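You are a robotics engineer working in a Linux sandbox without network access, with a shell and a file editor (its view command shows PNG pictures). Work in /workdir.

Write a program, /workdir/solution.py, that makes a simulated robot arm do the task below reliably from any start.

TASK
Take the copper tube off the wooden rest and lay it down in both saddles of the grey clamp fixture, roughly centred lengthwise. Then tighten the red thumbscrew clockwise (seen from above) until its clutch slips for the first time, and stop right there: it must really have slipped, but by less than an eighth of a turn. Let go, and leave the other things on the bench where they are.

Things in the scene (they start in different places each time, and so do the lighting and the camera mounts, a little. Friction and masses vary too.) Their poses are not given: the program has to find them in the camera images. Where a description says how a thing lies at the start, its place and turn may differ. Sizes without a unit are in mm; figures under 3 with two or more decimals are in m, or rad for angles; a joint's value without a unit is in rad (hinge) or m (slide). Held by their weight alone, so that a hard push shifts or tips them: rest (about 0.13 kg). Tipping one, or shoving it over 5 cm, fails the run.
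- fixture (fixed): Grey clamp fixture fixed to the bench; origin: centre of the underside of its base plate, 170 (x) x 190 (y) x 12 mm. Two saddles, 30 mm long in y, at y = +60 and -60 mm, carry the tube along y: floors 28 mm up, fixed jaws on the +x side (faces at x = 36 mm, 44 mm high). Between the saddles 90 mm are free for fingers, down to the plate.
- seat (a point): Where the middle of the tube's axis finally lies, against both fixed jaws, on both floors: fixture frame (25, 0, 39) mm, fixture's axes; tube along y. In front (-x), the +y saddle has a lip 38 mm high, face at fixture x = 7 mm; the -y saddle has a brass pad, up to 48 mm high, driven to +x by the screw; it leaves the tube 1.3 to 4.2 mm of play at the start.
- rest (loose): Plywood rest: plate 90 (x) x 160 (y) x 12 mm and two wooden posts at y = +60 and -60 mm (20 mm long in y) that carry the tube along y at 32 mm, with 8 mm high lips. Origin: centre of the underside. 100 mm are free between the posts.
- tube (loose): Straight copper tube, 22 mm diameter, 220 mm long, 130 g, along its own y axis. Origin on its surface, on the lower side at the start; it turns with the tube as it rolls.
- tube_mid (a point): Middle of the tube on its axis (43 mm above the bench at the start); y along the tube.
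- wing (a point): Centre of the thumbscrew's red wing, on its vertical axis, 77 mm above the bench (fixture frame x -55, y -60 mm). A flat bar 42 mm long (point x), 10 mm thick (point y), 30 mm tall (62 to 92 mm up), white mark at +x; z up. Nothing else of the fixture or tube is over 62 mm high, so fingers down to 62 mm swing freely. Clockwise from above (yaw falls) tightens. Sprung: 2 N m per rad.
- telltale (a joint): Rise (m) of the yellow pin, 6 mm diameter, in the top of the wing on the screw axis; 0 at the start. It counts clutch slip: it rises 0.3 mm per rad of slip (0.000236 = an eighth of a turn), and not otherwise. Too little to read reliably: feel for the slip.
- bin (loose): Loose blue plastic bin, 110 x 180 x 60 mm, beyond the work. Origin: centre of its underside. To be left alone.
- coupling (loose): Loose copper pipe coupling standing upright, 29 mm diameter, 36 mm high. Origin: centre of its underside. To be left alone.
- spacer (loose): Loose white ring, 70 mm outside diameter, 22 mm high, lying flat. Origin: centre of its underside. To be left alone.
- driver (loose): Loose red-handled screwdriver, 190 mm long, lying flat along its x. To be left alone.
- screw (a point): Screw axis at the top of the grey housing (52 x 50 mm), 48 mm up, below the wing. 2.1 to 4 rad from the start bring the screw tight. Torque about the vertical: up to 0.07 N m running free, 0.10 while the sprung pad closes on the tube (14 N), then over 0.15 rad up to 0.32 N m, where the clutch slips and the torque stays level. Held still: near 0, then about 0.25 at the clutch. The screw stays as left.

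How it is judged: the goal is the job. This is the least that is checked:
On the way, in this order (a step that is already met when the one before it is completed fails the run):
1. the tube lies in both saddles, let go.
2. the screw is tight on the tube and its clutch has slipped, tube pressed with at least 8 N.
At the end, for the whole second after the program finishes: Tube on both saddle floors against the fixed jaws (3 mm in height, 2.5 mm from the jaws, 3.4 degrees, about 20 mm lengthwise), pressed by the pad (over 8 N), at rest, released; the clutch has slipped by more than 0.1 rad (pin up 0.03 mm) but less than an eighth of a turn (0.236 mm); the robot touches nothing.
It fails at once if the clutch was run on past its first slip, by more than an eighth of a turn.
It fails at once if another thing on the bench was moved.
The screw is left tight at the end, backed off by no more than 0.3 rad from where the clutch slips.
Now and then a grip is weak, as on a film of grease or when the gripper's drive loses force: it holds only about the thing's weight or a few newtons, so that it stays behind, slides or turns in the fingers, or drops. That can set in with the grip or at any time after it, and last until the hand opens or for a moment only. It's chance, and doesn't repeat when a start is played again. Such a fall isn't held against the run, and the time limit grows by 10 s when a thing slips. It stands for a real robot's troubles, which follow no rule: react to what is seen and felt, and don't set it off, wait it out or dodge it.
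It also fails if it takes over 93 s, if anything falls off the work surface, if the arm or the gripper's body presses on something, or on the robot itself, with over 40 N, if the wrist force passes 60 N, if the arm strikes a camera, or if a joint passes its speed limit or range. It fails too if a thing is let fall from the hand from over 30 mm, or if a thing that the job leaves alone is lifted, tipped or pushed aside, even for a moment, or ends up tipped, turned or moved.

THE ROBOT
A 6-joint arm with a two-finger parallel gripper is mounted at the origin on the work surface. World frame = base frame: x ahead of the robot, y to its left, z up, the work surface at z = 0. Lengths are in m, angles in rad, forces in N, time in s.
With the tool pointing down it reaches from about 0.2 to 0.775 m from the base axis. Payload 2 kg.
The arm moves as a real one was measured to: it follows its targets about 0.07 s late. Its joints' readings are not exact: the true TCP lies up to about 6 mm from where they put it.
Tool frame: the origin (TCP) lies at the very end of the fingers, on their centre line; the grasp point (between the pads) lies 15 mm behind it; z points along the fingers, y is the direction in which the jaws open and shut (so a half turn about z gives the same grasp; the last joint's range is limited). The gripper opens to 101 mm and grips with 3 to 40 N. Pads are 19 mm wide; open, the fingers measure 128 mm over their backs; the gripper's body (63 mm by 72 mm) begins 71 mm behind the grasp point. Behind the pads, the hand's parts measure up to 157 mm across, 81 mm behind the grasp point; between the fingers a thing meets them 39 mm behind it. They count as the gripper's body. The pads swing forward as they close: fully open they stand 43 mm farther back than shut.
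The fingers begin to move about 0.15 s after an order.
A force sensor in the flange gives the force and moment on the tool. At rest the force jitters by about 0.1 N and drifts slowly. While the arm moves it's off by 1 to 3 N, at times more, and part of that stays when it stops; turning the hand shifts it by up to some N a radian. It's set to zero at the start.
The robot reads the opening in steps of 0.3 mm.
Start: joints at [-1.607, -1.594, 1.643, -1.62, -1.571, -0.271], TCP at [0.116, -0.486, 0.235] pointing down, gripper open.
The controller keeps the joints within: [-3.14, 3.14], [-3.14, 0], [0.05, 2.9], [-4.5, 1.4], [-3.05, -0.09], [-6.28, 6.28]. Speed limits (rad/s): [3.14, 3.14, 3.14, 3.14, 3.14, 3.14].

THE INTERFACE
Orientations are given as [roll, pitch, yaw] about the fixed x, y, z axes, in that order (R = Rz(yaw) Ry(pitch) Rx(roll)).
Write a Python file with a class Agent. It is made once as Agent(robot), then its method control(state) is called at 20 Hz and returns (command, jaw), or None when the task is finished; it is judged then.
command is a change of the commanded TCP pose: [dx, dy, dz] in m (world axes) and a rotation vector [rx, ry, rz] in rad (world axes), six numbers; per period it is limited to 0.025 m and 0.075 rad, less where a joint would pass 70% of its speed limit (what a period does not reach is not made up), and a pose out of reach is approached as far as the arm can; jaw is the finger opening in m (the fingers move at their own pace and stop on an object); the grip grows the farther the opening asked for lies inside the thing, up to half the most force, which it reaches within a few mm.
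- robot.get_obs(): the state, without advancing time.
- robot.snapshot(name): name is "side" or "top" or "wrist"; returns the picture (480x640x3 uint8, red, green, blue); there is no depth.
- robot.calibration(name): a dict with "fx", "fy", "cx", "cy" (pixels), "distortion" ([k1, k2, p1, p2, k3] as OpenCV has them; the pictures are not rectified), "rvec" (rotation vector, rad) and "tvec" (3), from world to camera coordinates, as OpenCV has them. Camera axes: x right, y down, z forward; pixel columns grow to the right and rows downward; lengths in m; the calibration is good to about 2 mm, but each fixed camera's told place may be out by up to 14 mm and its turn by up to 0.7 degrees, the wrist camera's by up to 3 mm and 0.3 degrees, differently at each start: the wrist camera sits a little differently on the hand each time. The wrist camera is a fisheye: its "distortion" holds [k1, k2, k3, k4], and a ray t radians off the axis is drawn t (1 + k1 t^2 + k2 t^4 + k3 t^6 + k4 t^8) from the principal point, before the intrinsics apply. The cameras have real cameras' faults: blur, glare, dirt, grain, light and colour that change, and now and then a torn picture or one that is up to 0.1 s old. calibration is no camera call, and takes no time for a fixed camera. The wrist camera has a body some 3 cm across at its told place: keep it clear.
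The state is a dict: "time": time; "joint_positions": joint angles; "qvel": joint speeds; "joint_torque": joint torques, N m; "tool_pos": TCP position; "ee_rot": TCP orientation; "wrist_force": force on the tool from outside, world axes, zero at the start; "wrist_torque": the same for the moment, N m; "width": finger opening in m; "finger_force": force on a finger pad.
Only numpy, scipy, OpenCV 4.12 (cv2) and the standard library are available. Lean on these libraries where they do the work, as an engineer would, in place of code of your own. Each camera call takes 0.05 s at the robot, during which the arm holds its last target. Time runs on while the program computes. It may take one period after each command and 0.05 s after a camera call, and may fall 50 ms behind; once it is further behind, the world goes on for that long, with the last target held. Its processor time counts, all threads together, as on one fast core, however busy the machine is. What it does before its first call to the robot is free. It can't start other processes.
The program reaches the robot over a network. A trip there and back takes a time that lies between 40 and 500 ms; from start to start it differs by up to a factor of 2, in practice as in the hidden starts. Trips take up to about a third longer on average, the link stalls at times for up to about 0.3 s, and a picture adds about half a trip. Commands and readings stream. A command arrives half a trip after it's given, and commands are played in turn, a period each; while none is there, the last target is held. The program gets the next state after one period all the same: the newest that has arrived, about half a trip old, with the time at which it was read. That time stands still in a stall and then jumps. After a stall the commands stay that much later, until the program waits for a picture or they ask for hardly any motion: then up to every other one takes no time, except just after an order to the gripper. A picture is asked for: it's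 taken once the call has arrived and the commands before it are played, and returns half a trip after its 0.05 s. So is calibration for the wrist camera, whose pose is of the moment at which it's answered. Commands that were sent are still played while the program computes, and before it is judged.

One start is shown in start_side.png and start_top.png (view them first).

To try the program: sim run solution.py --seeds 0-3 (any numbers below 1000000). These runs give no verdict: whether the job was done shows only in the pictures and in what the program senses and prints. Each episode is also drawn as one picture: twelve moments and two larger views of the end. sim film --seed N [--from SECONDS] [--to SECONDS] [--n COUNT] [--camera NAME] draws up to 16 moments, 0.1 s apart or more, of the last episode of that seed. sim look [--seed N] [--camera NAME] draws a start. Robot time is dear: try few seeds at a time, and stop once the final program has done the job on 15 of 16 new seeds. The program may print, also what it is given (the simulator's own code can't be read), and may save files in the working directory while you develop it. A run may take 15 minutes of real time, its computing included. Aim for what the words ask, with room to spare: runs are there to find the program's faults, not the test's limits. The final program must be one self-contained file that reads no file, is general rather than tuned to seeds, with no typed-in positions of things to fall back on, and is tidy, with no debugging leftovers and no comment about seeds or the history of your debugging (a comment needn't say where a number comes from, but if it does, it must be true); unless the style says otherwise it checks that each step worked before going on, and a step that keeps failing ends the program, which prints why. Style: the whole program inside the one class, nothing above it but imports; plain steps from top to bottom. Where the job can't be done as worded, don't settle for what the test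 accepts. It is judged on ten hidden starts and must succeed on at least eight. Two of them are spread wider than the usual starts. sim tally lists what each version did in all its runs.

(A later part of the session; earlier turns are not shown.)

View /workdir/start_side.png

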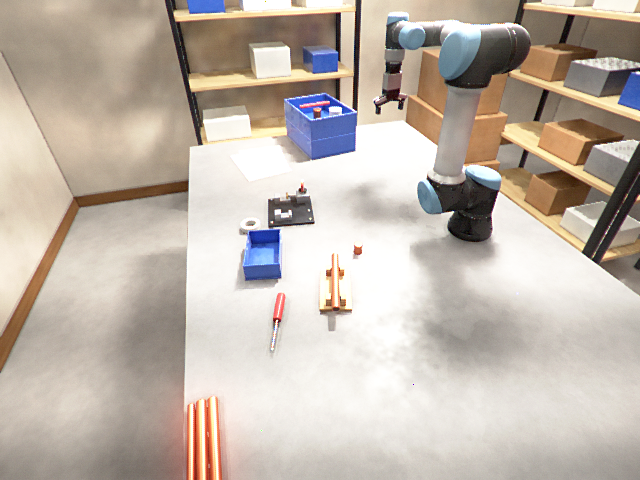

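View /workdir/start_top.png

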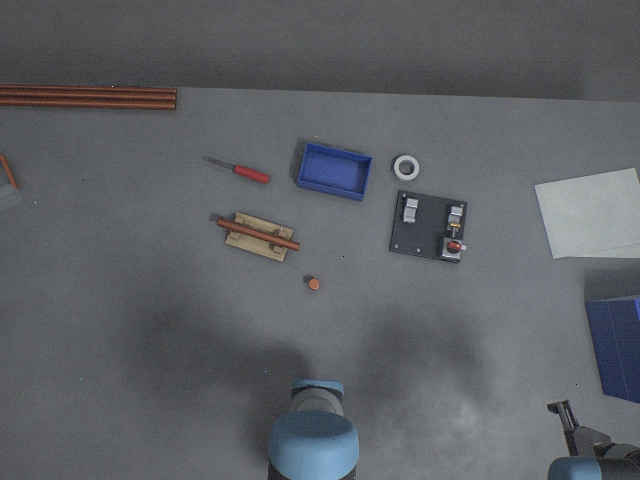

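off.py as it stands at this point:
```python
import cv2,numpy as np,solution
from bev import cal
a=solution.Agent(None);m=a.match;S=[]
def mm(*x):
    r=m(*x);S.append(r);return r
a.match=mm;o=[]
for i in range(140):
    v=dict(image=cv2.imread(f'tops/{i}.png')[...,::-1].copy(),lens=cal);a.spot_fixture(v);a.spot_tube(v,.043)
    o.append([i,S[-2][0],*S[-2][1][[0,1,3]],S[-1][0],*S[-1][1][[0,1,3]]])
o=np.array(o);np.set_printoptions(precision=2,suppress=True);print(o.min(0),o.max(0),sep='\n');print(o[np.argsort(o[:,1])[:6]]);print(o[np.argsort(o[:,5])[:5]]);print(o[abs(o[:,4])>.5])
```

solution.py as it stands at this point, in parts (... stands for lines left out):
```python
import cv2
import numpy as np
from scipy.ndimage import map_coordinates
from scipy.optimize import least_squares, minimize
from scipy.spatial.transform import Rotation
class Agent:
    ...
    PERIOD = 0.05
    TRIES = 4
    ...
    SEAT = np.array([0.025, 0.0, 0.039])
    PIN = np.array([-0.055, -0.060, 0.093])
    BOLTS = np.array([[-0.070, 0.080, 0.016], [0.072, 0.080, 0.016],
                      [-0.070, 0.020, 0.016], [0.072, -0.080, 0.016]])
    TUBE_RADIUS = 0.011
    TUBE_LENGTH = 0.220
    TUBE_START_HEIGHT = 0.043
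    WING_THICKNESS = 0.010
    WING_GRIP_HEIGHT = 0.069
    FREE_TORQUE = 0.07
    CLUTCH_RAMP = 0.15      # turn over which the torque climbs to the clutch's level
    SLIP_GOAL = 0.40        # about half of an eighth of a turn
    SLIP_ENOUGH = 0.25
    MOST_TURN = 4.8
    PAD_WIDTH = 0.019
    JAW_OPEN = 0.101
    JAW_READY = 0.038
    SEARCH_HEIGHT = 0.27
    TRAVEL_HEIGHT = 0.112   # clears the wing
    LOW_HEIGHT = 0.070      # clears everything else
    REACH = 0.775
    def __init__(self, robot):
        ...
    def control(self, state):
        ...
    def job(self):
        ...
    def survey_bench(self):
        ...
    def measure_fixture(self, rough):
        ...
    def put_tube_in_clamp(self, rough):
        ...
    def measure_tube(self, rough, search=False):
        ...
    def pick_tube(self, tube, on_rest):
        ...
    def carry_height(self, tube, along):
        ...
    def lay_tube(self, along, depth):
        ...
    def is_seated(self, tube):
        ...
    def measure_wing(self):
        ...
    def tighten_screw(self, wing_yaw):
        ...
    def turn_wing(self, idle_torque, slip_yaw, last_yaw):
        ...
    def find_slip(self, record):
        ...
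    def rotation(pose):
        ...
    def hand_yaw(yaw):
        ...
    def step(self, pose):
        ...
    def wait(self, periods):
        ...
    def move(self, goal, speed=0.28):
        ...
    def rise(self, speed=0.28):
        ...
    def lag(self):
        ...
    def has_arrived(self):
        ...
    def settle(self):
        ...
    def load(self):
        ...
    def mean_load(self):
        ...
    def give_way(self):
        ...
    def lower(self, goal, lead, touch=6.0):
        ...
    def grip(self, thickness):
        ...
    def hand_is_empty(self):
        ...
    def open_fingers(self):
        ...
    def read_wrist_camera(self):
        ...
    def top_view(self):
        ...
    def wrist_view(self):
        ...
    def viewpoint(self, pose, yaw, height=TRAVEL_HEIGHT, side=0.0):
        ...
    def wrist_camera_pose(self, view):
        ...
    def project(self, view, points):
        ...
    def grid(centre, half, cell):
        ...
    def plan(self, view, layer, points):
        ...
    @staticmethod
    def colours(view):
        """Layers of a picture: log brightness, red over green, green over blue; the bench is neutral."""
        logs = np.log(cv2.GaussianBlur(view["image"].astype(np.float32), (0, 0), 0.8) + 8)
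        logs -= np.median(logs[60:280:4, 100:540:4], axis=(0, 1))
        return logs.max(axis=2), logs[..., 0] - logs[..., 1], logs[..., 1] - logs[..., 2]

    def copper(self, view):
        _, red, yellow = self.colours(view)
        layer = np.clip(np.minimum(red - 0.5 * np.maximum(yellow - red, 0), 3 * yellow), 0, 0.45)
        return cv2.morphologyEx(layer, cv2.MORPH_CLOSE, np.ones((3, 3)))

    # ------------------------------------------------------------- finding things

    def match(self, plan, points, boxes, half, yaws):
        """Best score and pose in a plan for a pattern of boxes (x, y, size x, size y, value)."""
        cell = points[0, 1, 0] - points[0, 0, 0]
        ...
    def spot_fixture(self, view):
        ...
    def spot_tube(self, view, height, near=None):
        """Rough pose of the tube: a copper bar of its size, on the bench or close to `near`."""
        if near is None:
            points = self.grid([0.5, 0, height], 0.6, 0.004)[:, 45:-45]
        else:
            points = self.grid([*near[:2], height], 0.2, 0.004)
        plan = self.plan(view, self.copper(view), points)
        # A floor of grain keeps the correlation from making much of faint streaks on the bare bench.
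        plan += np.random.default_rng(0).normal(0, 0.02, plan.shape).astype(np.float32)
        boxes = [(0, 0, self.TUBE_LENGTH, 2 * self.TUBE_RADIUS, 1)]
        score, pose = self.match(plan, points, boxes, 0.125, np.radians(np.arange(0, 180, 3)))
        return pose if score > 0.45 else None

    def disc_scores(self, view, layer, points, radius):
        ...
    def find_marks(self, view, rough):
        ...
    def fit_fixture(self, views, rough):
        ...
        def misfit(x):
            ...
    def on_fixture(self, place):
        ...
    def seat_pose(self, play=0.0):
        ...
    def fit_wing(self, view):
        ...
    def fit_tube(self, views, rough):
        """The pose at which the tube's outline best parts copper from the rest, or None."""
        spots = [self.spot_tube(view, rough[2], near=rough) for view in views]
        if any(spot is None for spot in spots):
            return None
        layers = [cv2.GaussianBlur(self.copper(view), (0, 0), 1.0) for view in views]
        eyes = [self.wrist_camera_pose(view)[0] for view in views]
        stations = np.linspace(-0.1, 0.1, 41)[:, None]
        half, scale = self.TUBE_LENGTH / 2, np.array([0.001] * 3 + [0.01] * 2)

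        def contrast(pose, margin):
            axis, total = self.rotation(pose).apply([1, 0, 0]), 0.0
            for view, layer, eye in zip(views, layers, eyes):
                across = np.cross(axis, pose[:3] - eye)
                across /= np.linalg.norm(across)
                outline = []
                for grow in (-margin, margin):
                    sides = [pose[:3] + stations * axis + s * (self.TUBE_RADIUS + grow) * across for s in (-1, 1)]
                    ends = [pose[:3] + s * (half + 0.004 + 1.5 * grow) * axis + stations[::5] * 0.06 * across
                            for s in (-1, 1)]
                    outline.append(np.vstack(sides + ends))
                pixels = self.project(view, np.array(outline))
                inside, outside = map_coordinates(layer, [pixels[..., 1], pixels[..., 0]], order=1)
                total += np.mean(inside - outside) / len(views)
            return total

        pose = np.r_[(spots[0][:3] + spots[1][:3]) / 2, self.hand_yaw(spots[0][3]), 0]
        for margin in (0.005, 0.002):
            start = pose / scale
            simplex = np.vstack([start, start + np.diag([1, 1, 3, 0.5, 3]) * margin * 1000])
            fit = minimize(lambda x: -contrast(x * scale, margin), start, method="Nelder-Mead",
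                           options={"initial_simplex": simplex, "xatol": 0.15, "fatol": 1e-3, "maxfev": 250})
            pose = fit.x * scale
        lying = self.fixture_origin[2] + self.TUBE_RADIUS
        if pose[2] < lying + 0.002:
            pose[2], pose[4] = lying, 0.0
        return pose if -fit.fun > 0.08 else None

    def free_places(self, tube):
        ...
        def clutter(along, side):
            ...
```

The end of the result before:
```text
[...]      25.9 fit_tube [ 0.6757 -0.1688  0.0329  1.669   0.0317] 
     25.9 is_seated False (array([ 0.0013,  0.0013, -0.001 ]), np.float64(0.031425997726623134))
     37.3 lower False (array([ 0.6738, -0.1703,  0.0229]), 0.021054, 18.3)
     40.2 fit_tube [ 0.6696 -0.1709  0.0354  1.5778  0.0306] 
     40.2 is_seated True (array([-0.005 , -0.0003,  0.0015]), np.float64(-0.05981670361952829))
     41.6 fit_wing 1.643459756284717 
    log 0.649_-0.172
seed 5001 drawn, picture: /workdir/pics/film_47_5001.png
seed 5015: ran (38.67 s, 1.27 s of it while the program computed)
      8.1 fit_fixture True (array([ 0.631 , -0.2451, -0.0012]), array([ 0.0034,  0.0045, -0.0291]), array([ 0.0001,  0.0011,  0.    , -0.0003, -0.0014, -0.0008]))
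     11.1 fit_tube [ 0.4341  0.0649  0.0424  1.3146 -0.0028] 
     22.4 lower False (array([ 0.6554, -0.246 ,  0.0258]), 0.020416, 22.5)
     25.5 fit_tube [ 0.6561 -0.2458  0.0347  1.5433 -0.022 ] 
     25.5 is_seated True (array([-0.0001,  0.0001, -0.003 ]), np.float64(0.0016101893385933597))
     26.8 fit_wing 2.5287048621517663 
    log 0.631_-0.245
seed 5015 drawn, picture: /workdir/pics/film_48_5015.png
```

```bash
cd /workdir; cat > off3.py <<'E'
import pickle,sys,numpy as np,cv2,solution
def agent(n):
    d=pickle.load(open(n,'rb'));a=solution.Agent(None);vars(a).update(d['attr']);return a,d
if __name__=='__main__':
  rows=[]
  for n,idx in (('0.649_-0.172',(6,7,8,9)),('0.631_-0.245',(6,7,4,5))):
    a,d=agent(f'd/r_{n}.pk')
    V=[d['views'][i] for i in idx]
    z=lambda im:cv2.resize(im[40:320,200:440],None,fx=2,fy=2,interpolation=cv2.INTER_CUBIC)
    rows.append(np.hstack([z(v['image'][...,::-1]) for v in V]));rows.append(np.hstack([z(cv2.cvtColor((a.copper(v)*560).astype('u1'),8)) for v in V]))
  cv2.imwrite('m.png',np.vstack(rows))
E
python3 off3.py
```

View /workdir/m.png

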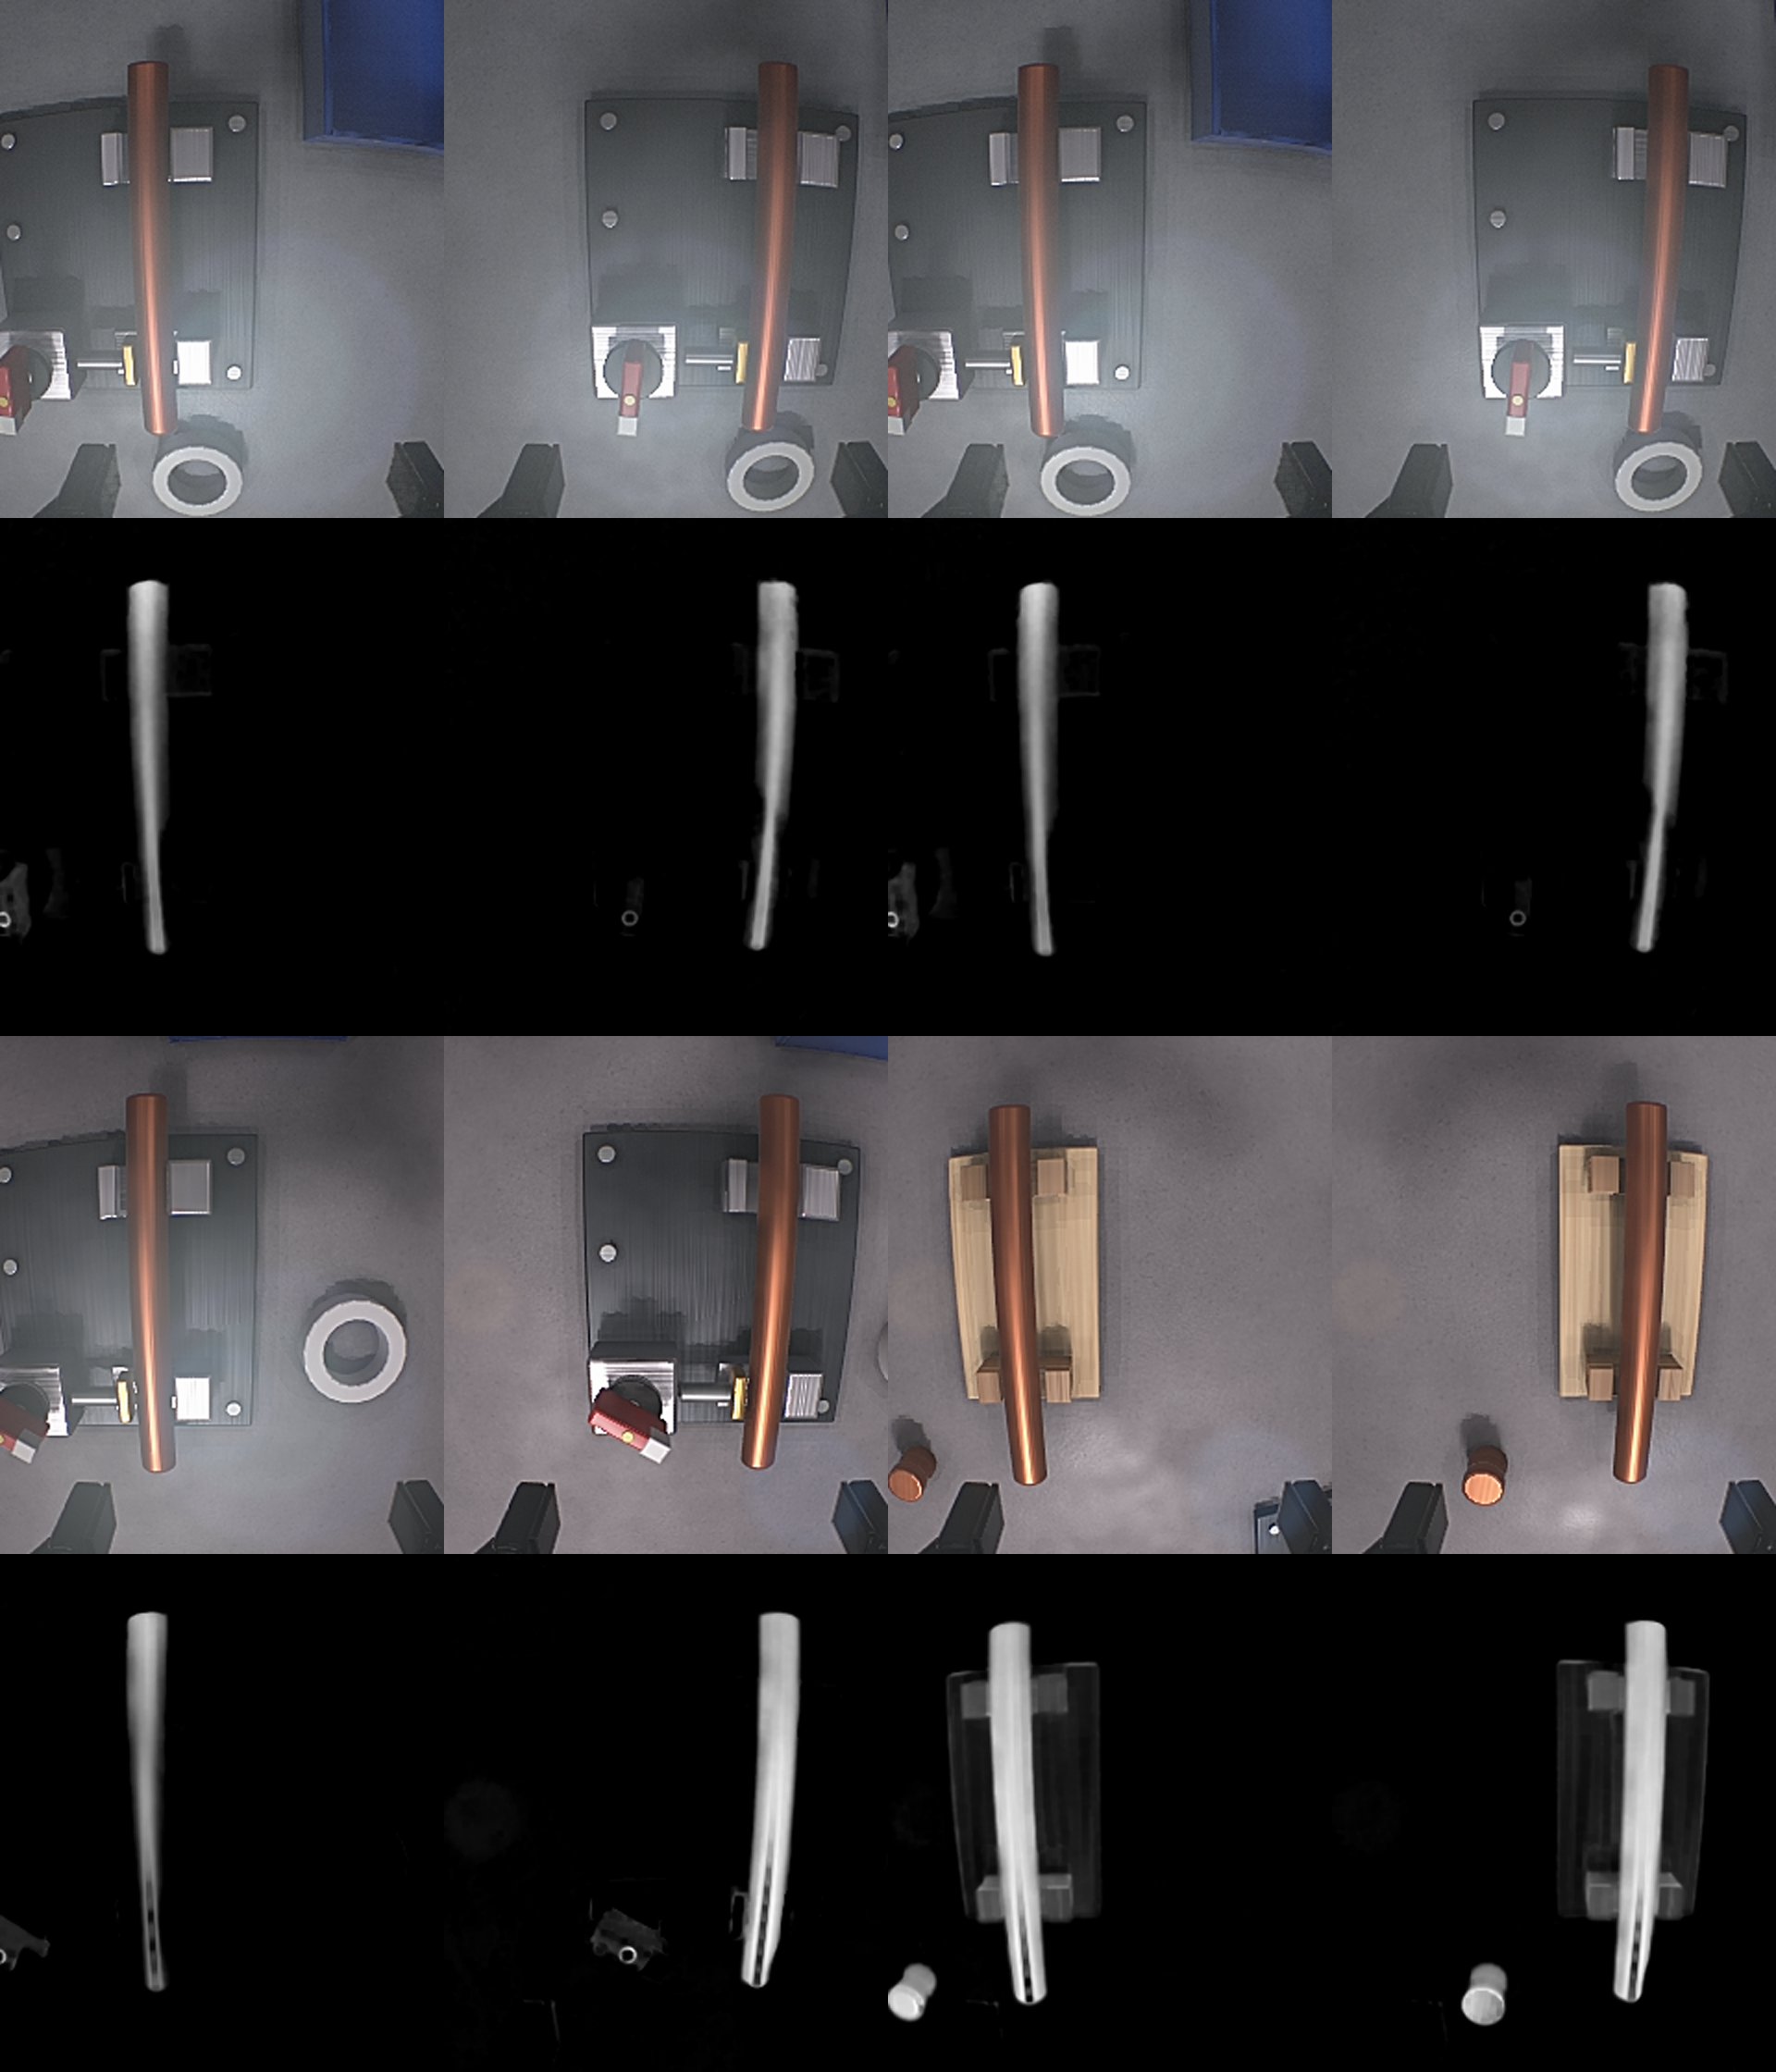

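```bash
cd /workdir; cat > off4.py <<'E'
import glob,numpy as np,cv2,sys,pickle,solution
from multiprocessing import Pool
from scipy.ndimage import map_coordinates
from scipy.optimize import minimize
cv2.setNumThreads(1)
def layer(a,v,kind):
    if kind=='old': return cv2.GaussianBlur(a.copper(v),(0,0),1.)
    _,red,yel=a.colours(v)
    l=np.clip(red-0.5*np.maximum(yel-red,0),-.03,.45)
    l=cv2.morphologyEx(l,cv2.MORPH_CLOSE,np.ones((3,3)))
    if kind=='sqrt': l=np.sqrt(l+.05)*.8
    if kind=='log': l=np.log(l+.08)*.25
    return cv2.GaussianBlur(l,(0,0),1.)
def fit(a,views,pose,kind,stages):
    layers=[layer(a,v,kind) for v in views];eyes=[a.wrist_camera_pose(v)[0] for v in views]
    stations = np.linspace(-0.1, 0.1, 41)[:, None];half, scale = .11, np.array([0.001] * 3 + [0.01] * 2)
    def contrast(pose,margins):
        axis,total=a.rotation(pose).apply([1,0,0]),0
        for view,l,eye in zip(views,layers,eyes):
            across=np.cross(axis,pose[:3]-eye);across/=np.linalg.norm(across);outline=[]
            for grow in np.r_[-np.array(margins),margins]:
                sides = [pose[:3] + stations * axis + s * (.011 + grow) * across for s in (-1, 1)]
                ends = [pose[:3] + s * (half + 0.004 + 1.5 * grow) * axis + stations[::5] * 0.06 * across for s in (-1, 1)]
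                outline.append(np.vstack(sides+ends))
            px=a.project(view,np.array(outline));v=map_coordinates(l,[px[...,1],px[...,0]],order=1);n=len(margins)
            total+=np.mean(v[:n]-v[n:])/2
        return total
    for m,sz in stages:
        st=pose/scale;sx=np.vstack([st,st+np.diag([1,1,3,.5,3])*sz])
        f=minimize(lambda x:-contrast(x*scale,m),st,method='Nelder-Mead',options=dict(initial_simplex=sx,xatol=.15,fatol=1e-3,maxfev=250));pose=f.x*scale
    return pose,-f.fun
A=[((.005,),5),((.002,),2)];M=(.001,.003,.005,.007);B=[(M,5),(M,1.5)];M2=(.0015,.0035,.0055);C=[(M2,5),(M2,1.5)]
CF=[('old',A),('lin',A),('lin',B),('sqrt',A),('sqrt',B),('log',B),('log',C)]
def run(n):
    d=pickle.load(open(n,'rb'));a=solution.Agent(None);vars(a).update(d['attr']);V=d['views'];out=[]
    ts=[e[3] for e in d['ev'] if e[0]=='fit_tube'];last=-3 if any(e[0]=='turn_wing' for e in d['ev']) else -2
    k=4 if len([e for e in d['ev'] if e[0]=='fit_fixture'])==1 else 8
    sets=[(V[k:k+2],ts[0],0),(V[last:][:2],a.seat_pose(),1)]
    if '0.649_' in n: sets.append((V[6:8],a.seat_pose(),1))
    for vs,r,seat in sets:
        sp=[a.spot_tube(v,r[2],near=r) for v in vs];p0=np.r_[(sp[0][:3]+sp[1][:3])/2,sp[0][3],0];row=[]
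        for kind,st in CF:
            p,c=fit(a,vs,p0,kind,st);o=a.fixture_turn.inv().apply(p[:3]-a.fixture_origin)-a.SEAT
            row.append([o[0]*1e3+1,o[2]*1e3,(p[3]-r[3])*60,p[4]*60,c] if seat else [a.rotation(r).inv().apply(p[:3]-r[:3])[1]*1e3,(p[2]-a.fixture_origin[2]-.043)*1e3,(p[3]-r[3])*60,p[4]*60,c])
        out.append((seat,row))
    return out
if __name__=='__main__':
    np.set_printoptions(precision=2,suppress=True,linewidth=200)
    o=sum(Pool(4).map(run,sorted(glob.glob('d/r_*'))),[])
    for seat in (0,1):
        r=np.array([x for s,x in o if s==seat]);print('seat' if seat else 'rest',len(r))
        for i,c in enumerate(CF): print(c[0],len(c[1][0][0]),'rms',np.sqrt((r[:,i,:4]**2).mean(0)),'max',abs(r[:,i,:4]).max(0),'minc',r[:,i,4].min().round(2))
E
python3 off4.py
```

```text
rest 21
old 1 rms [0.01 0.65 0.03 0.36] max [0.03 1.15 0.07 0.79] minc 0.21
lin 1 rms [0.06 1.28 0.05 0.46] max [0.15 2.05 0.13 0.94] minc 0.21
lin 4 rms [0.19 1.53 0.1  0.59] max [0.59 2.68 0.23 1.19] minc 0.21
sqrt 1 rms [0.07 1.71 0.05 0.64] max [0.13 2.38 0.12 1.36] minc 0.16
sqrt 4 rms [0.2  1.96 0.1  0.73] max [0.64 2.97 0.22 1.59] minc 0.16
log 4 rms [0.19 2.35 0.09 0.84] max [0.62 3.25 0.21 1.79] minc 0.19
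log 3 rms [0.16 2.24 0.07 0.81] max [0.35 3.55 0.14 1.74] minc 0.2
seat 22
old 1 rms [1.   0.98 0.88 0.71] max [3.98 2.96 3.59 1.9 ] minc 0.09
lin 1 rms [0.57 1.35 0.45 0.59] max [1.94 1.97 1.66 1.5 ] minc 0.11
lin 4 rms [0.26 1.48 0.28 0.78] max [0.6  2.4  0.62 2.18] minc 0.16
sqrt 1 rms [0.13 2.02 0.24 0.54] max [0.3  2.75 0.79 1.19] minc 0.15
sqrt 4 rms [0.23 2.05 0.29 0.86] max [0.63 2.9  0.66 2.2 ] minc 0.18
log 4 rms [0.24 2.54 0.3  0.85] max [0.66 3.29 0.69 2.19] minc 0.22
log 3 rms [0.16 2.57 0.24 0.69] max [0.38 3.44 0.63 1.59] minc 0.23
```

```bash
cd /workdir; sed -i "s/half + 0.004 + 1.5/half + END + 1.5/; s/def fit(a,views,pose,kind,stages):/def fit(a,views,pose,kind,stages,END):/; s/for kind,st in CF/for kind,st,END in CF/; s/fit(a,vs,p0,kind,st)/fit(a,vs,p0,kind,st,END)/; s/^CF=.*/CF=[('sqrt',A,e) for e in (.002,.003,.004,.005,.006)]+[('sqrt',[A[0],((.0015,.003),2)],e) for e in (.003,.005)]/; s/print(c\[0\],/print(c[0],c[2],'mean',r[:,i,:4].mean(0),/" off4.py; python3 off4.py
```

```text
rest 21
sqrt 0.002 mean [-0.09  3.14 -0.05  1.53] 1 rms [0.12 3.19 0.09 1.59] max [0.28 4.02 0.2  2.59] minc 0.16
sqrt 0.003 mean [-0.06  2.36 -0.03  1.05] 1 rms [0.08 2.42 0.06 1.12] max [0.18 3.09 0.12 1.93] minc 0.16
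sqrt 0.004 mean [-0.04  1.64  0.    0.54] 1 rms [0.07 1.71 0.05 0.64] max [0.13 2.38 0.12 1.36] minc 0.16
sqrt 0.005 mean [-0.01  0.92  0.01 -0.  ] 1 rms [0.05 1.04 0.06 0.32] max [0.12 1.83 0.17 0.75] minc 0.16
sqrt 0.006 mean [ 0.01  0.21  0.03 -0.57] 1 rms [0.05 0.5  0.06 0.66] max [0.11 1.14 0.18 1.23] minc 0.16
sqrt 0.003 mean [-0.07  2.39 -0.02  1.1 ] 1 rms [0.1  2.45 0.07 1.17] max [0.26 3.26 0.16 2.12] minc 0.16
sqrt 0.005 mean [-0.02  0.86  0.03  0.06] 1 rms [0.06 0.98 0.06 0.34] max [0.14 1.85 0.15 0.82] minc 0.16
seat 22
sqrt 0.002 mean [-0.14  3.52 -0.13  1.73] 1 rms [0.31 3.56 0.37 1.85] max [1.21 5.02 1.21 3.37] minc 0.15
sqrt 0.003 mean [-0.08  2.76 -0.08  1.08] 1 rms [0.21 2.79 0.31 1.2 ] max [0.71 3.54 0.88 2.28] minc 0.15
sqrt 0.004 mean [-0.01  1.98 -0.01  0.41] 1 rms [0.13 2.02 0.24 0.54] max [0.3  2.75 0.79 1.19] minc 0.15
sqrt 0.005 mean [ 0.05  1.19  0.04 -0.27] 1 rms [0.16 1.31 0.24 0.38] max [0.47 1.98 0.84 0.89] minc 0.15
sqrt 0.006 mean [ 0.11  0.44  0.08 -0.92] 1 rms [0.2  0.81 0.25 0.96] max [0.71 1.58 0.74 1.6 ] minc 0.15
sqrt 0.003 mean [-0.08  2.74 -0.07  1.04] 1 rms [0.2  2.77 0.29 1.15] max [0.73 3.48 0.84 2.44] minc 0.16
sqrt 0.005 mean [ 0.06  1.18  0.04 -0.22] 1 rms [0.16 1.35 0.23 0.38] max [0.56 1.9  0.7  0.88] minc 0.16
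```

```bash
cd /workdir; python3 - <<'E'
s=open('solution.py').read()
def rep(a,b):
    global s
    assert a in s,a
    s=s.replace(a,b)
rep('''    def copper(self, view):
        _, red, yellow = self.colours(view)
        layer = np.clip(np.minimum(red - 0.5 * np.maximum(yellow - red, 0), 3 * yellow), 0, 0.45)
        return cv2.morphologyEx(layer, cv2.MORPH_CLOSE, np.ones((3, 3)))
''','''    def copper(self, view, without_red):
        """How copper-coloured each pixel is. Leaving out pure red also loses the tube's rims in glare."""
        _, red, yellow = self.colours(view)
        layer = red - 0.5 * np.maximum(yellow - red, 0)
        if without_red:
            layer = np.minimum(layer, 3 * yellow)
        return cv2.morphologyEx(np.clip(layer, -0.03, 0.45), cv2.MORPH_CLOSE, np.ones((3, 3)))
''')
rep("self.copper(view), points)","self.copper(view, without_red=True), points)")
rep("        layers = [cv2.GaussianBlur(self.copper(view), (0, 0), 1.0) for view in views]\n","""        # The root lets the washed-out parts of the outline count nearly as much as the vivid ones.
        layers = [cv2.GaussianBlur(np.sqrt(self.copper(view, without_red=False) + 0.05), (0, 0), 1.0)
                  for view in views]
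""")
a=s.index('                across = np.cross(axis'); b=s.index('                    outline.append(np.vstack')
s=s[:a]+'''                across = np.cross(axis, pose[:3] - eye)
                distance = np.linalg.norm(across)
                across /= distance
                # Seen aslant, the rim of each end stands out beyond the end of the axis.
                tips = {s: half + self.TUBE_RADIUS * abs(axis @ (pose[:3] - eye) + s * half) / distance
                        for s in (-1, 1)}
                outline = []
                for grow in (-margin, margin):
                    sides = [pose[:3] + stations * axis + s * (self.TUBE_RADIUS + grow) * across for s in tips]
                    ends = [pose[:3] + s * (tip + 1.5 * grow) * axis + stations[::5] * 0.06 * across
                            for s, tip in tips.items()]
'''+s[b:]
rep("-fit.fun > 0.08","-fit.fun > 0.1")
open('solution.py','w').write(s)
E
cat > off5.py <<'E'
import glob,numpy as np,cv2,pickle,solution
from multiprocessing import Pool
cv2.setNumThreads(1)
def run(n):
    d=pickle.load(open(n,'rb'));a=solution.Agent(None);vars(a).update(d['attr']);V=d['views'];out=[]
    ts=[e[3] for e in d['ev'] if e[0]=='fit_tube'];w=any(e[0]=='turn_wing' for e in d['ev']);last=-3 if w else -2
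    k=4 if len([e for e in d['ev'] if e[0]=='fit_fixture'])==1 else 8
    sets=[(V[k:k+2],ts[0],0),(V[last:][:2],a.seat_pose(),1)]
    if '0.649_' in n: sets.append((V[6:8],a.seat_pose(),1))
    if len(ts)>2 and '0.649_' not in n: print(n,'dropped',ts[1],a.fit_tube(V[7:9],ts[1]))
    for vs,r,seat in sets:
        p=a.fit_tube(vs,r);o=a.fixture_turn.inv().apply(p[:3]-a.fixture_origin)-a.SEAT
        out.append((seat,[o[0]*1e3+1,o[2]*1e3,(p[3]-r[3])*60,p[4]*60,a.is_seated(p)] if seat else [a.rotation(r).inv().apply(p[:3]-r[:3])[1]*1e3,(p[2]-a.fixture_origin[2]-.043)*1e3,(p[3]-r[3])*60,p[4]*60,a.is_seated(p)]))
    if w:
        c=a.on_fixture(a.PIN);_,red,yel=a.colours(V[-1]);pl=a.plan(V[-1],red-np.maximum(yel,0),a.grid(c,.024,.0005))
        out.append((2,[np.percentile(pl,97),np.median(pl),(pl>max(.08,.5*np.percentile(pl,97))).sum()]))
    return out
if __name__=='__main__':
    np.set_printoptions(precision=3,suppress=True,linewidth=200)
    o=sum(Pool(4).map(run,sorted(glob.glob('d/r_*'))),[])
    for seat in (0,1,2):
        r=np.array([x for s,x in o if s==seat]);print(seat,len(r),'mean',r.mean(0),'min',r.min(0),'max',r.max(0))
E
python3 off5.py; awk 'length>120' solution.py
```

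```text
d/r_0.519_0.192.pk dropped [ 0.667 -0.023  0.01   1.698  0.   ] [ 0.667 -0.021  0.01   1.695  0.   ]
d/r_0.666_0.192.pk dropped [ 0.725 -0.128  0.005  1.473  0.   ] [ 0.726 -0.126  0.005  1.469  0.   ]
0 21 mean [-0.01   1.017 -0.007  0.1    0.   ] min [-0.104 -0.052 -0.071 -0.482  0.   ] max [0.1   1.796 0.116 0.737 0.   ]
1 22 mean [ 0.042  1.349  0.022 -0.095  1.   ] min [-0.223 -0.012 -0.785 -0.691  1.   ] max [0.405 2.218 0.532 0.688 1.   ]
2 19 mean [   0.9     -0.    1071.632] min [  0.382  -0.032 888.   ] max [   1.201    0.05  1186.   ]
```

```bash
cd /workdir; python3 - <<'E'
s=open('solution.py').read()
s=s.replace("        half, scale = self.TUBE_LENGTH / 2, np.array([0.001] * 3 + [0.01] * 2)\n","        half = self.TUBE_LENGTH / 2 + 0.001  # blur spreads the colour a little past the ends\n        scale = np.array([0.001] * 3 + [0.01] * 2)\n")
open('solution.py','w').write(s)
E
python3 off5.py | tail -3; python3 off.py | head -2; for s in 5001 5015 7000-7007 7008-7015; do sim run solution.py --seeds $s | grep -v -E "printed:|drawn"; done
```

```text
0 21 mean [ 0.008  0.279  0.016 -0.501  0.   ] min [-0.096 -0.766 -0.09  -1.154  0.   ] max [0.097 1.051 0.178 0.154 0.   ]
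1 22 mean [ 0.099  0.575  0.065 -0.797  1.   ] min [-0.151 -1.272 -0.828 -1.517  1.   ] max [ 0.635  1.202  0.58  -0.408  1.   ]
2 19 mean [   0.9     -0.    1071.632] min [  0.382  -0.032 888.   ] max [   1.201    0.05  1186.   ]
[ 0.    0.44  0.38 -0.32 -0.31  0.68  0.4  -0.34  0.73]
[139.     0.72   0.66   0.36   0.31   0.92   0.68   0.38   2.3 ]
seed 5001: ran (36.67 s, 1.11 s of it while the program computed)
  peaks (forces smoothed over 0.04 s; joint_speed as a share of its limit): {'wrist_N': 13.23, 'joint_speed': 0.48}
    The tube lies in both saddles.
    Tight after 2.61 rad; the clutch slipped 0.39 rad.
    Done.
1 run
seed 5015: ran (39.46 s, 1.19 s of it while the program computed)
  peaks (forces smoothed over 0.04 s; joint_speed as a share of its limit): {'wrist_N': 11.32, 'joint_speed': 0.48}
    The tube lies in both saddles.
    Tight after 3.61 rad; the clutch slipped 0.39 rad.
    Done.
1 run
seed 7000: ran (39.61 s, 1.2 s of it while the program computed)
  peaks (forces smoothed over 0.04 s; joint_speed as a share of its limit): {'wrist_N': 11.42, 'joint_speed': 0.48}
    The tube lies in both saddles.
    Tight after 3.73 rad; the clutch slipped 0.39 rad.
    Done.
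seed 7001: ran (39.72 s, 1.17 s of it while the program computed)
  peaks (forces smoothed over 0.04 s; joint_speed as a share of its limit): {'wrist_N': 17.41, 'joint_speed': 0.47}
    The tube lies in both saddles.
    Tight after 2.86 rad; the clutch slipped 0.40 rad.
    Done.
seed 7002: ran (43.91 s, 1.23 s of it while the program computed)
  peaks (forces smoothed over 0.04 s; joint_speed as a share of its limit): {'wrist_N': 15.1, 'joint_speed': 0.53}
    The tube lies in both saddles.
    Tight after 3.91 rad; the clutch slipped 0.40 rad.
    Done.
seed 7003: ran (37.04 s, 1.21 s of it while the program computed)
  peaks (forces smoothed over 0.04 s; joint_speed as a share of its limit): {'wrist_N': 18.52, 'joint_speed': 0.48}
    The tube lies in both saddles.
    Tight after 2.83 rad; the clutch slipped 0.40 rad.
    Done.
seed 7004: ran (39.18 s, 1.2 s of it while the program computed)
  peaks (forces smoothed over 0.04 s; joint_speed as a share of its limit): {'wrist_N': 12.47, 'joint_speed': 0.48}
    The tube lies in both saddles.
    Tight after 3.64 rad; the clutch slipped 0.40 rad.
    Done.
seed 7005: ran (41.07 s, 1.12 s of it while the program computed)
  peaks (forces smoothed over 0.04 s; joint_speed as a share of its limit): {'wrist_N': 8.85, 'joint_speed': 0.48}
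    The tube lies in both saddles.
    Tight after 3.97 rad; the clutch slipped 0.39 rad.
    Done.
seed 7006: ran (44.68 s, 1.12 s of it while the program computed)
  peaks (forces smoothed over 0.04 s; joint_speed as a share of its limit): {'wrist_N': 16.19, 'joint_speed': 0.47}
    The tube lies in both saddles.
    Tight after 3.65 rad; the clutch slipped 0.39 rad.
    Done.
seed 7007: ran (40.23 s, 1.3 s of it while the program computed)
  peaks (forces smoothed over 0.04 s; joint_speed as a share of its limit): {'wrist_N': 11.2, 'joint_speed': 0.48}
    The tube lies in both saddles.
    Tight after 3.79 rad; the clutch slipped 0.40 rad.
    Done.
8 run
seed 7008: ran (39.35 s, 1.28 s of it while the program computed)
  peaks (forces smoothed over 0.04 s; joint_speed as a share of its limit): {'wrist_N': 16.39, 'joint_speed': 0.48}
    The tube lies in both saddles.
    Tight after 3.54 rad; the clutch slipped 0.40 rad.
    Done.
seed 7009: ran (38.6 s, 1.16 s of it while the program computed)
  peaks (forces smoothed over 0.04 s; joint_speed as a share of its limit): {'wrist_N': 17.19, 'joint_speed': 0.47}
    The tube lies in both saddles.
    Tight after 2.59 rad; the clutch slipped 0.40 rad.
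    Done.
seed 7010: ran (40.74 s, 1.17 s of it while the program computed)
  peaks (forces smoothed over 0.04 s; joint_speed as a share of its limit): {'wrist_N': 12.87, 'joint_speed': 0.47}
    The tube lies in both saddles.
    Tight after 4.08 rad; the clutch slipped 0.40 rad.
    Done.
seed 7011: ran (38.98 s, 1.15 s of it while the program computed)
  peaks (forces smoothed over 0.04 s; joint_speed as a share of its limit): {'wrist_N': 12.34, 'joint_speed': 0.48}
    The tube lies in both saddles.
    Tight after 3.05 rad; the clutch slipped 0.40 rad.
    Done.
seed 7012: ran (38.91 s, 1.19 s of it while the program computed)
  peaks (forces smoothed over 0.04 s; joint_speed as a share of its limit): {'wrist_N': 15.25, 'joint_speed': 0.56}
    The tube lies in both saddles.
    Tight after 2.90 rad; the clutch slipped 0.40 rad.
    Done.
seed 7013: ran (40.28 s, 1.22 s of it while the program computed)
  peaks (forces smoothed over 0.04 s; joint_speed as a share of its limit): {'wrist_N': 15.84, 'joint_speed': 0.49}
    The tube lies in both saddles.
    Tight after 3.89 rad; the clutch slipped 0.40 rad.
    Done.
seed 7014: ran (36.5 s, 1.2 s of it while the program computed)
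  peaks (forces smoothed over 0.04 s; joint_speed as a share of its limit): {'wrist_N': 16.75, 'joint_speed': 0.48}
    The tube lies in both saddles.
    Tight after 2.86 rad; the clutch slipped 0.39 rad.
    Done.
seed 7015: ran (41.04 s, 1.17 s of it while the program computed)
  peaks (forces smoothed over 0.04 s; joint_speed as a share of its limit): {'wrist_N': 16.98, 'joint_speed': 0.48}
    The tube lies in both saddles.
    Tight after 3.39 rad; the clutch slipped 0.39 rad.
    Done.
8 run
```

```bash
cd /workdir; python3 - <<'E'
import cv2,glob,numpy as np
o=[]
for s in range(7000,7016):
    im=cv2.imread(glob.glob(f'pics/film_*_{s}.png')[0]);c=cv2.resize(im[675+130:675+310,190:430],None,fx=2,fy=2,interpolation=2);c=(255*(c/255)**.75).astype('u1');cv2.putText(c,str(s),(5,20),0,.7,(0,255,255),2);o.append(c)
cv2.imwrite('m.png',np.vstack([np.hstack(o[i:i+4]) for i in range(0,16,4)]))
o=[]
for s in range(7000,7016):
    im=cv2.imread(glob.glob(f'pics/film_*_{s}.png')[0]);a=im[:225,:300];b=im[450:675,900:];o.append(cv2.resize(np.hstack([a[60:200,50:220],b[60:200,50:220]]),None,fx=1.4,fy=1.4))
cv2.imwrite('m2.png',np.vstack([np.hstack(o[i:i+4]) for i in range(0,16,4)]))
E
sim tally | tail -30; grep -n -i -E "seed|debug|dbg|open\(" solution.py
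```

View /workdir/m.png

View /workdir/m2.png

```text
versions 1-6: 12 runs
version 7, dev.py: 1 runs, on seeds 4; peak wrist force 62 N, highest fall 47 mm, largest shift of a thing to be left alone 6 mm
version 8, dev.py: 1 runs, on seeds 5; peak wrist force 16 N, highest fall 0 mm, largest shift of a thing to be left alone 0 mm
version 9, dev.py: 1 runs, on seeds 4; peak wrist force 16 N, highest fall 56 mm, largest shift of a thing to be left alone 12 mm
version 10, dev.py: 2 runs, on seeds 6-7; peak wrist force 18 N, highest fall 56 mm, largest shift of a thing to be left alone 1 mm
version 11, dev.py: 1 runs, on seeds 8; peak wrist force 13 N, highest fall 0 mm, largest shift of a thing to be left alone 0 mm
version 12, dev.py: 1 runs, on seeds 5; peak wrist force 15 N, highest fall 0 mm, largest shift of a thing to be left alone 0 mm
version 13, dev.py: 8 runs, on seeds 10-17; peak wrist force 20 N, highest fall 0 mm, largest shift of a thing to be left alone 0 mm
version 14, dev.py: 1 runs, on seeds 98; peak wrist force 2 N, highest fall 0 mm, largest shift of a thing to be left alone 0 mm
version 15, dev.py: 1 runs, on seeds 98; peak wrist force 17 N, highest fall 0 mm, largest shift of a thing to be left alone 0 mm
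version 16, dev.py: 3 runs, on seeds 133,5001,5015; peak wrist force 14 N, highest fall 0 mm, largest shift of a thing to be left alone 0 mm
version 17, solution.py: 16 runs, on seeds 5000-5015; peak wrist force 21 N, highest fall 0 mm, largest shift of a thing to be left alone 0 mm
version 18, solution.py as it stands: 18 runs, on seeds 5001,5015,7000-7015; peak wrist force 18 N, highest fall 0 mm, largest shift of a thing to be left alone 0 mm
```

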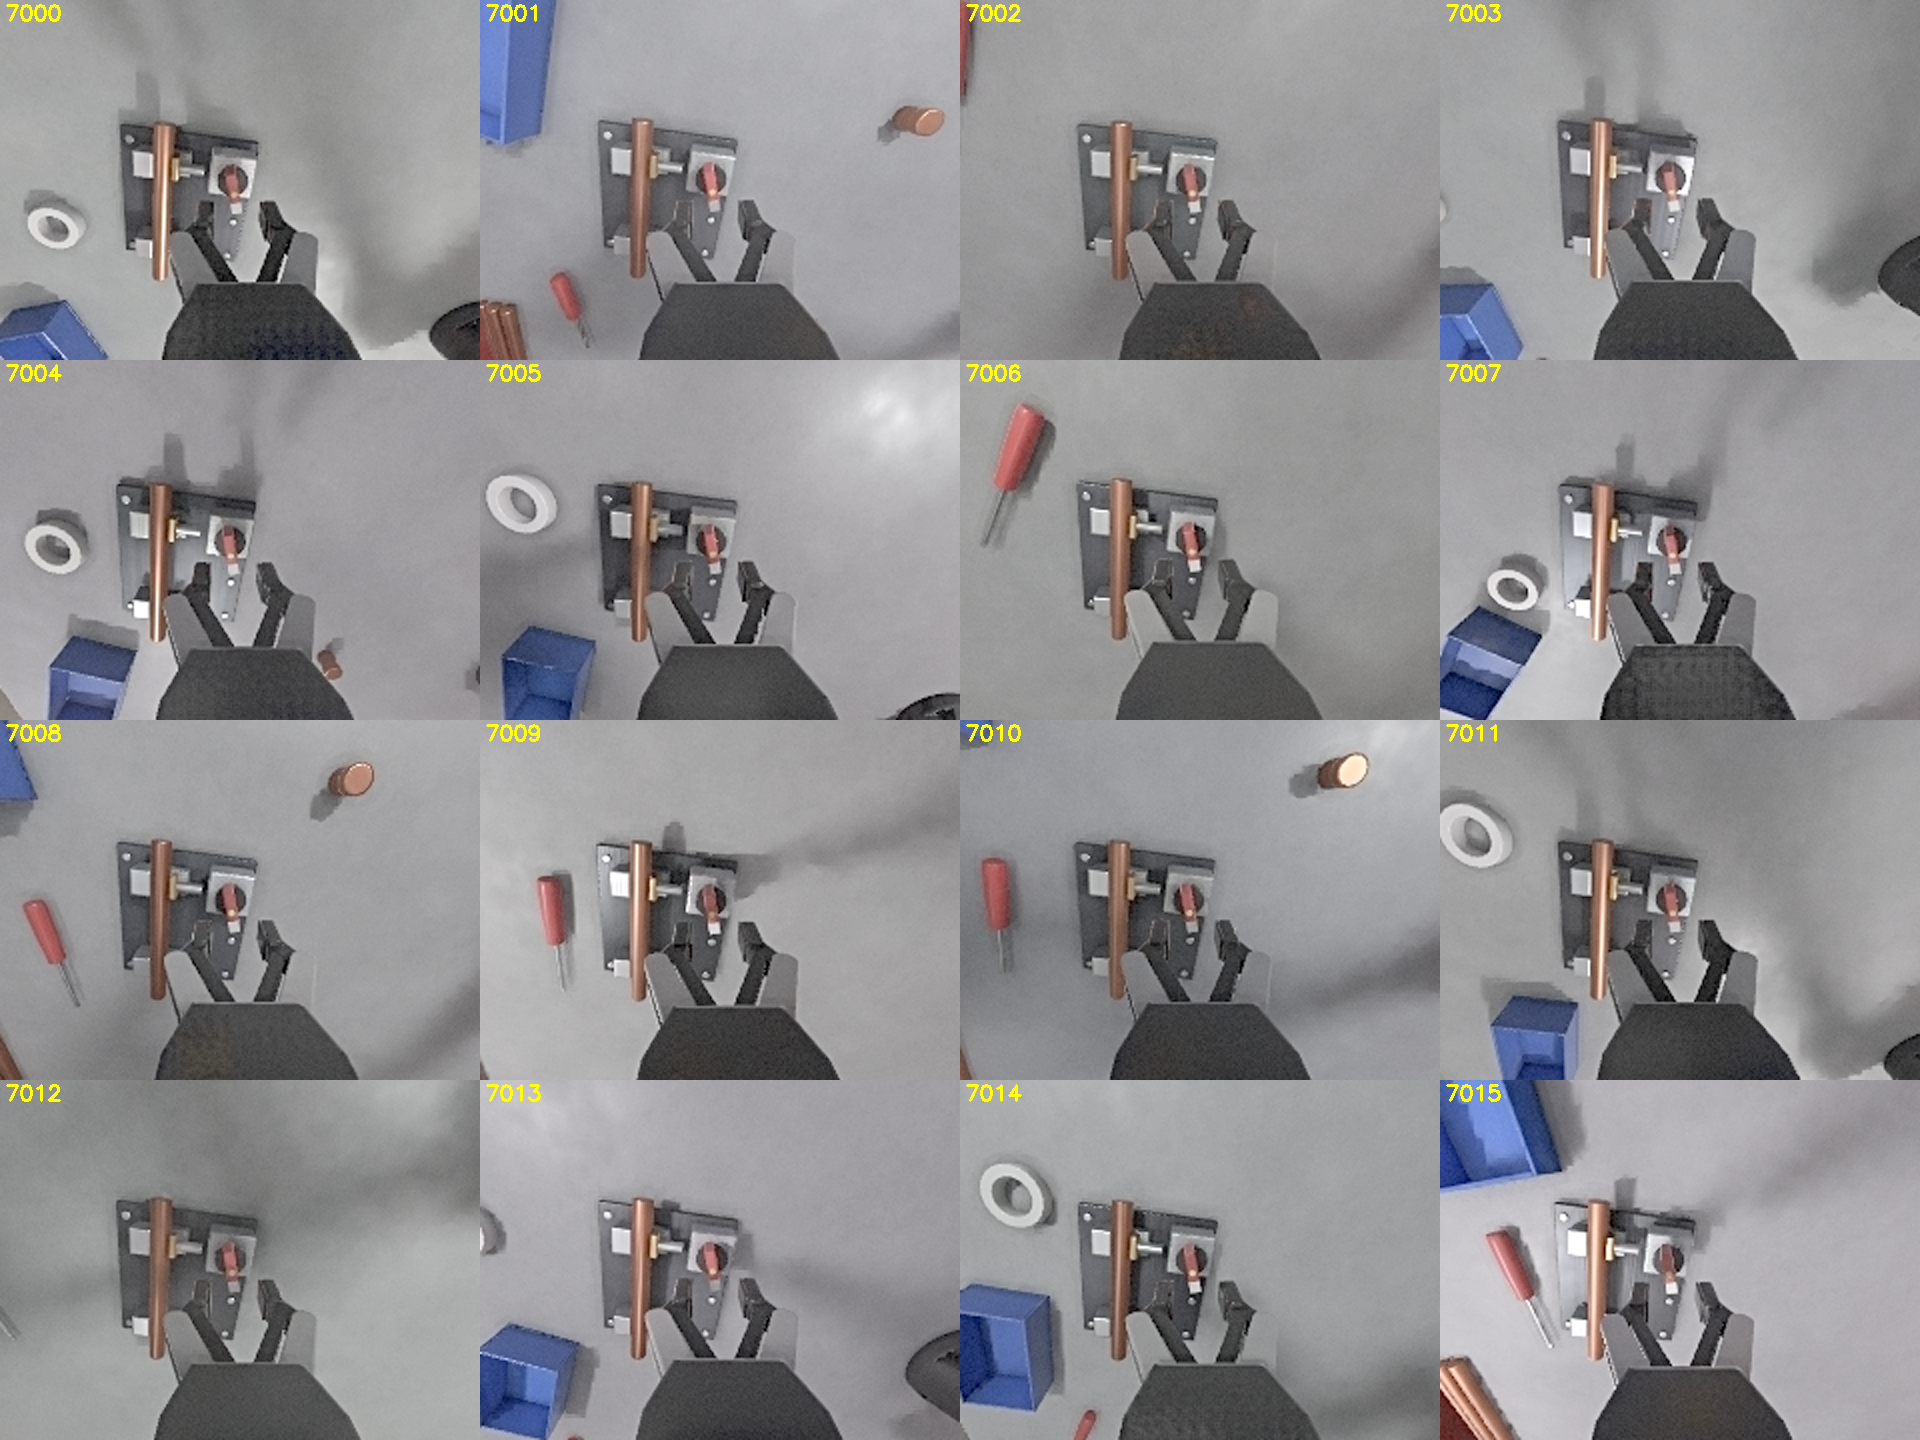

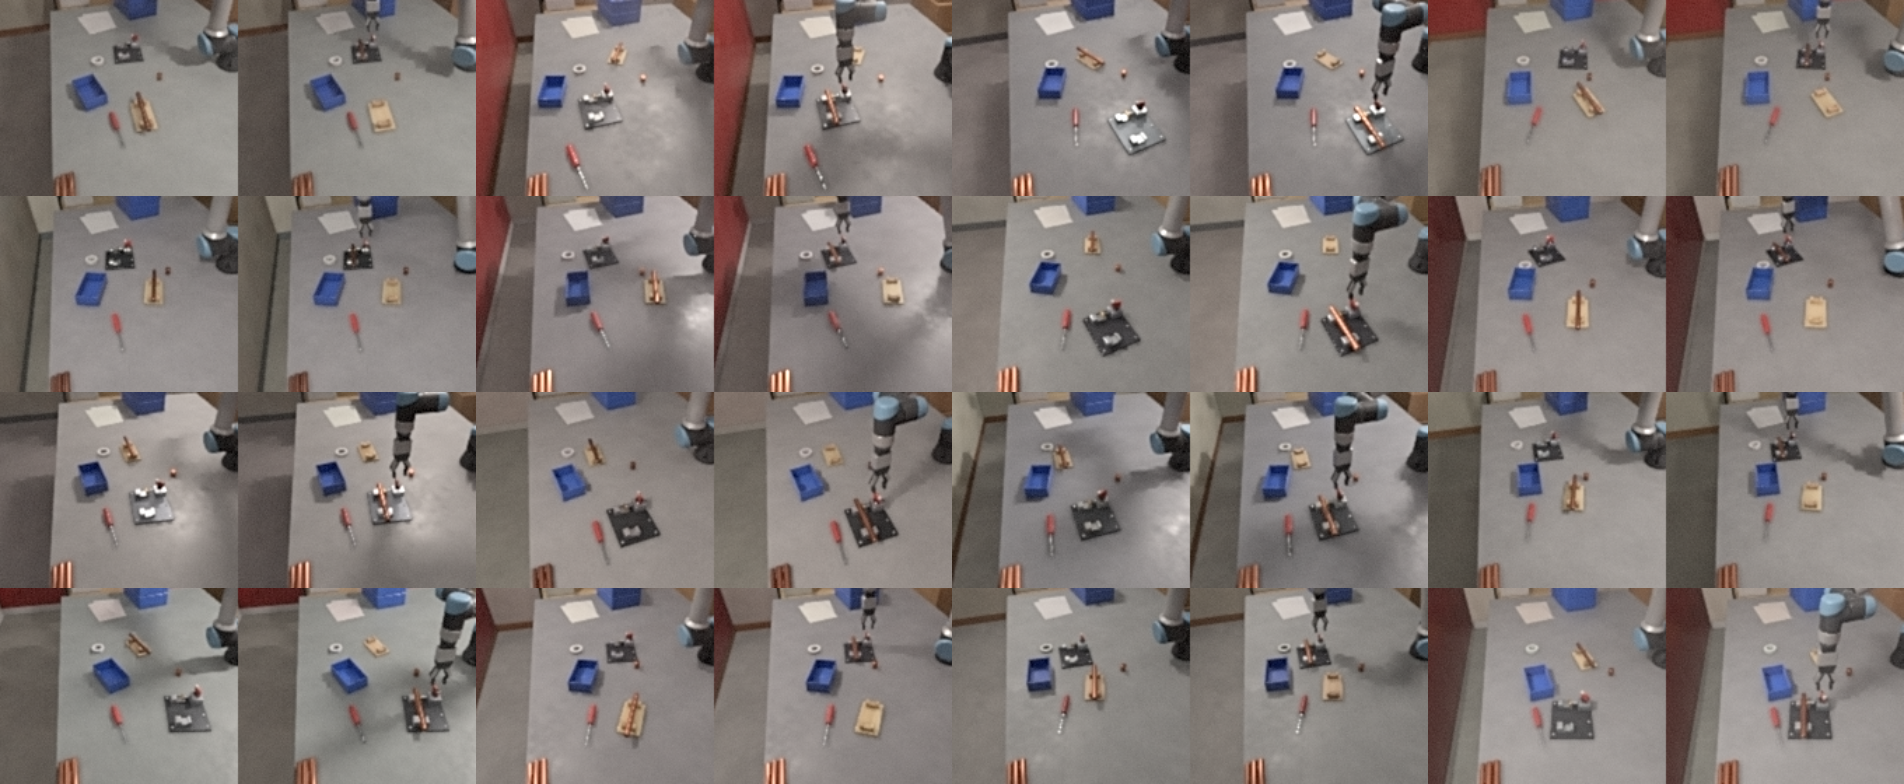

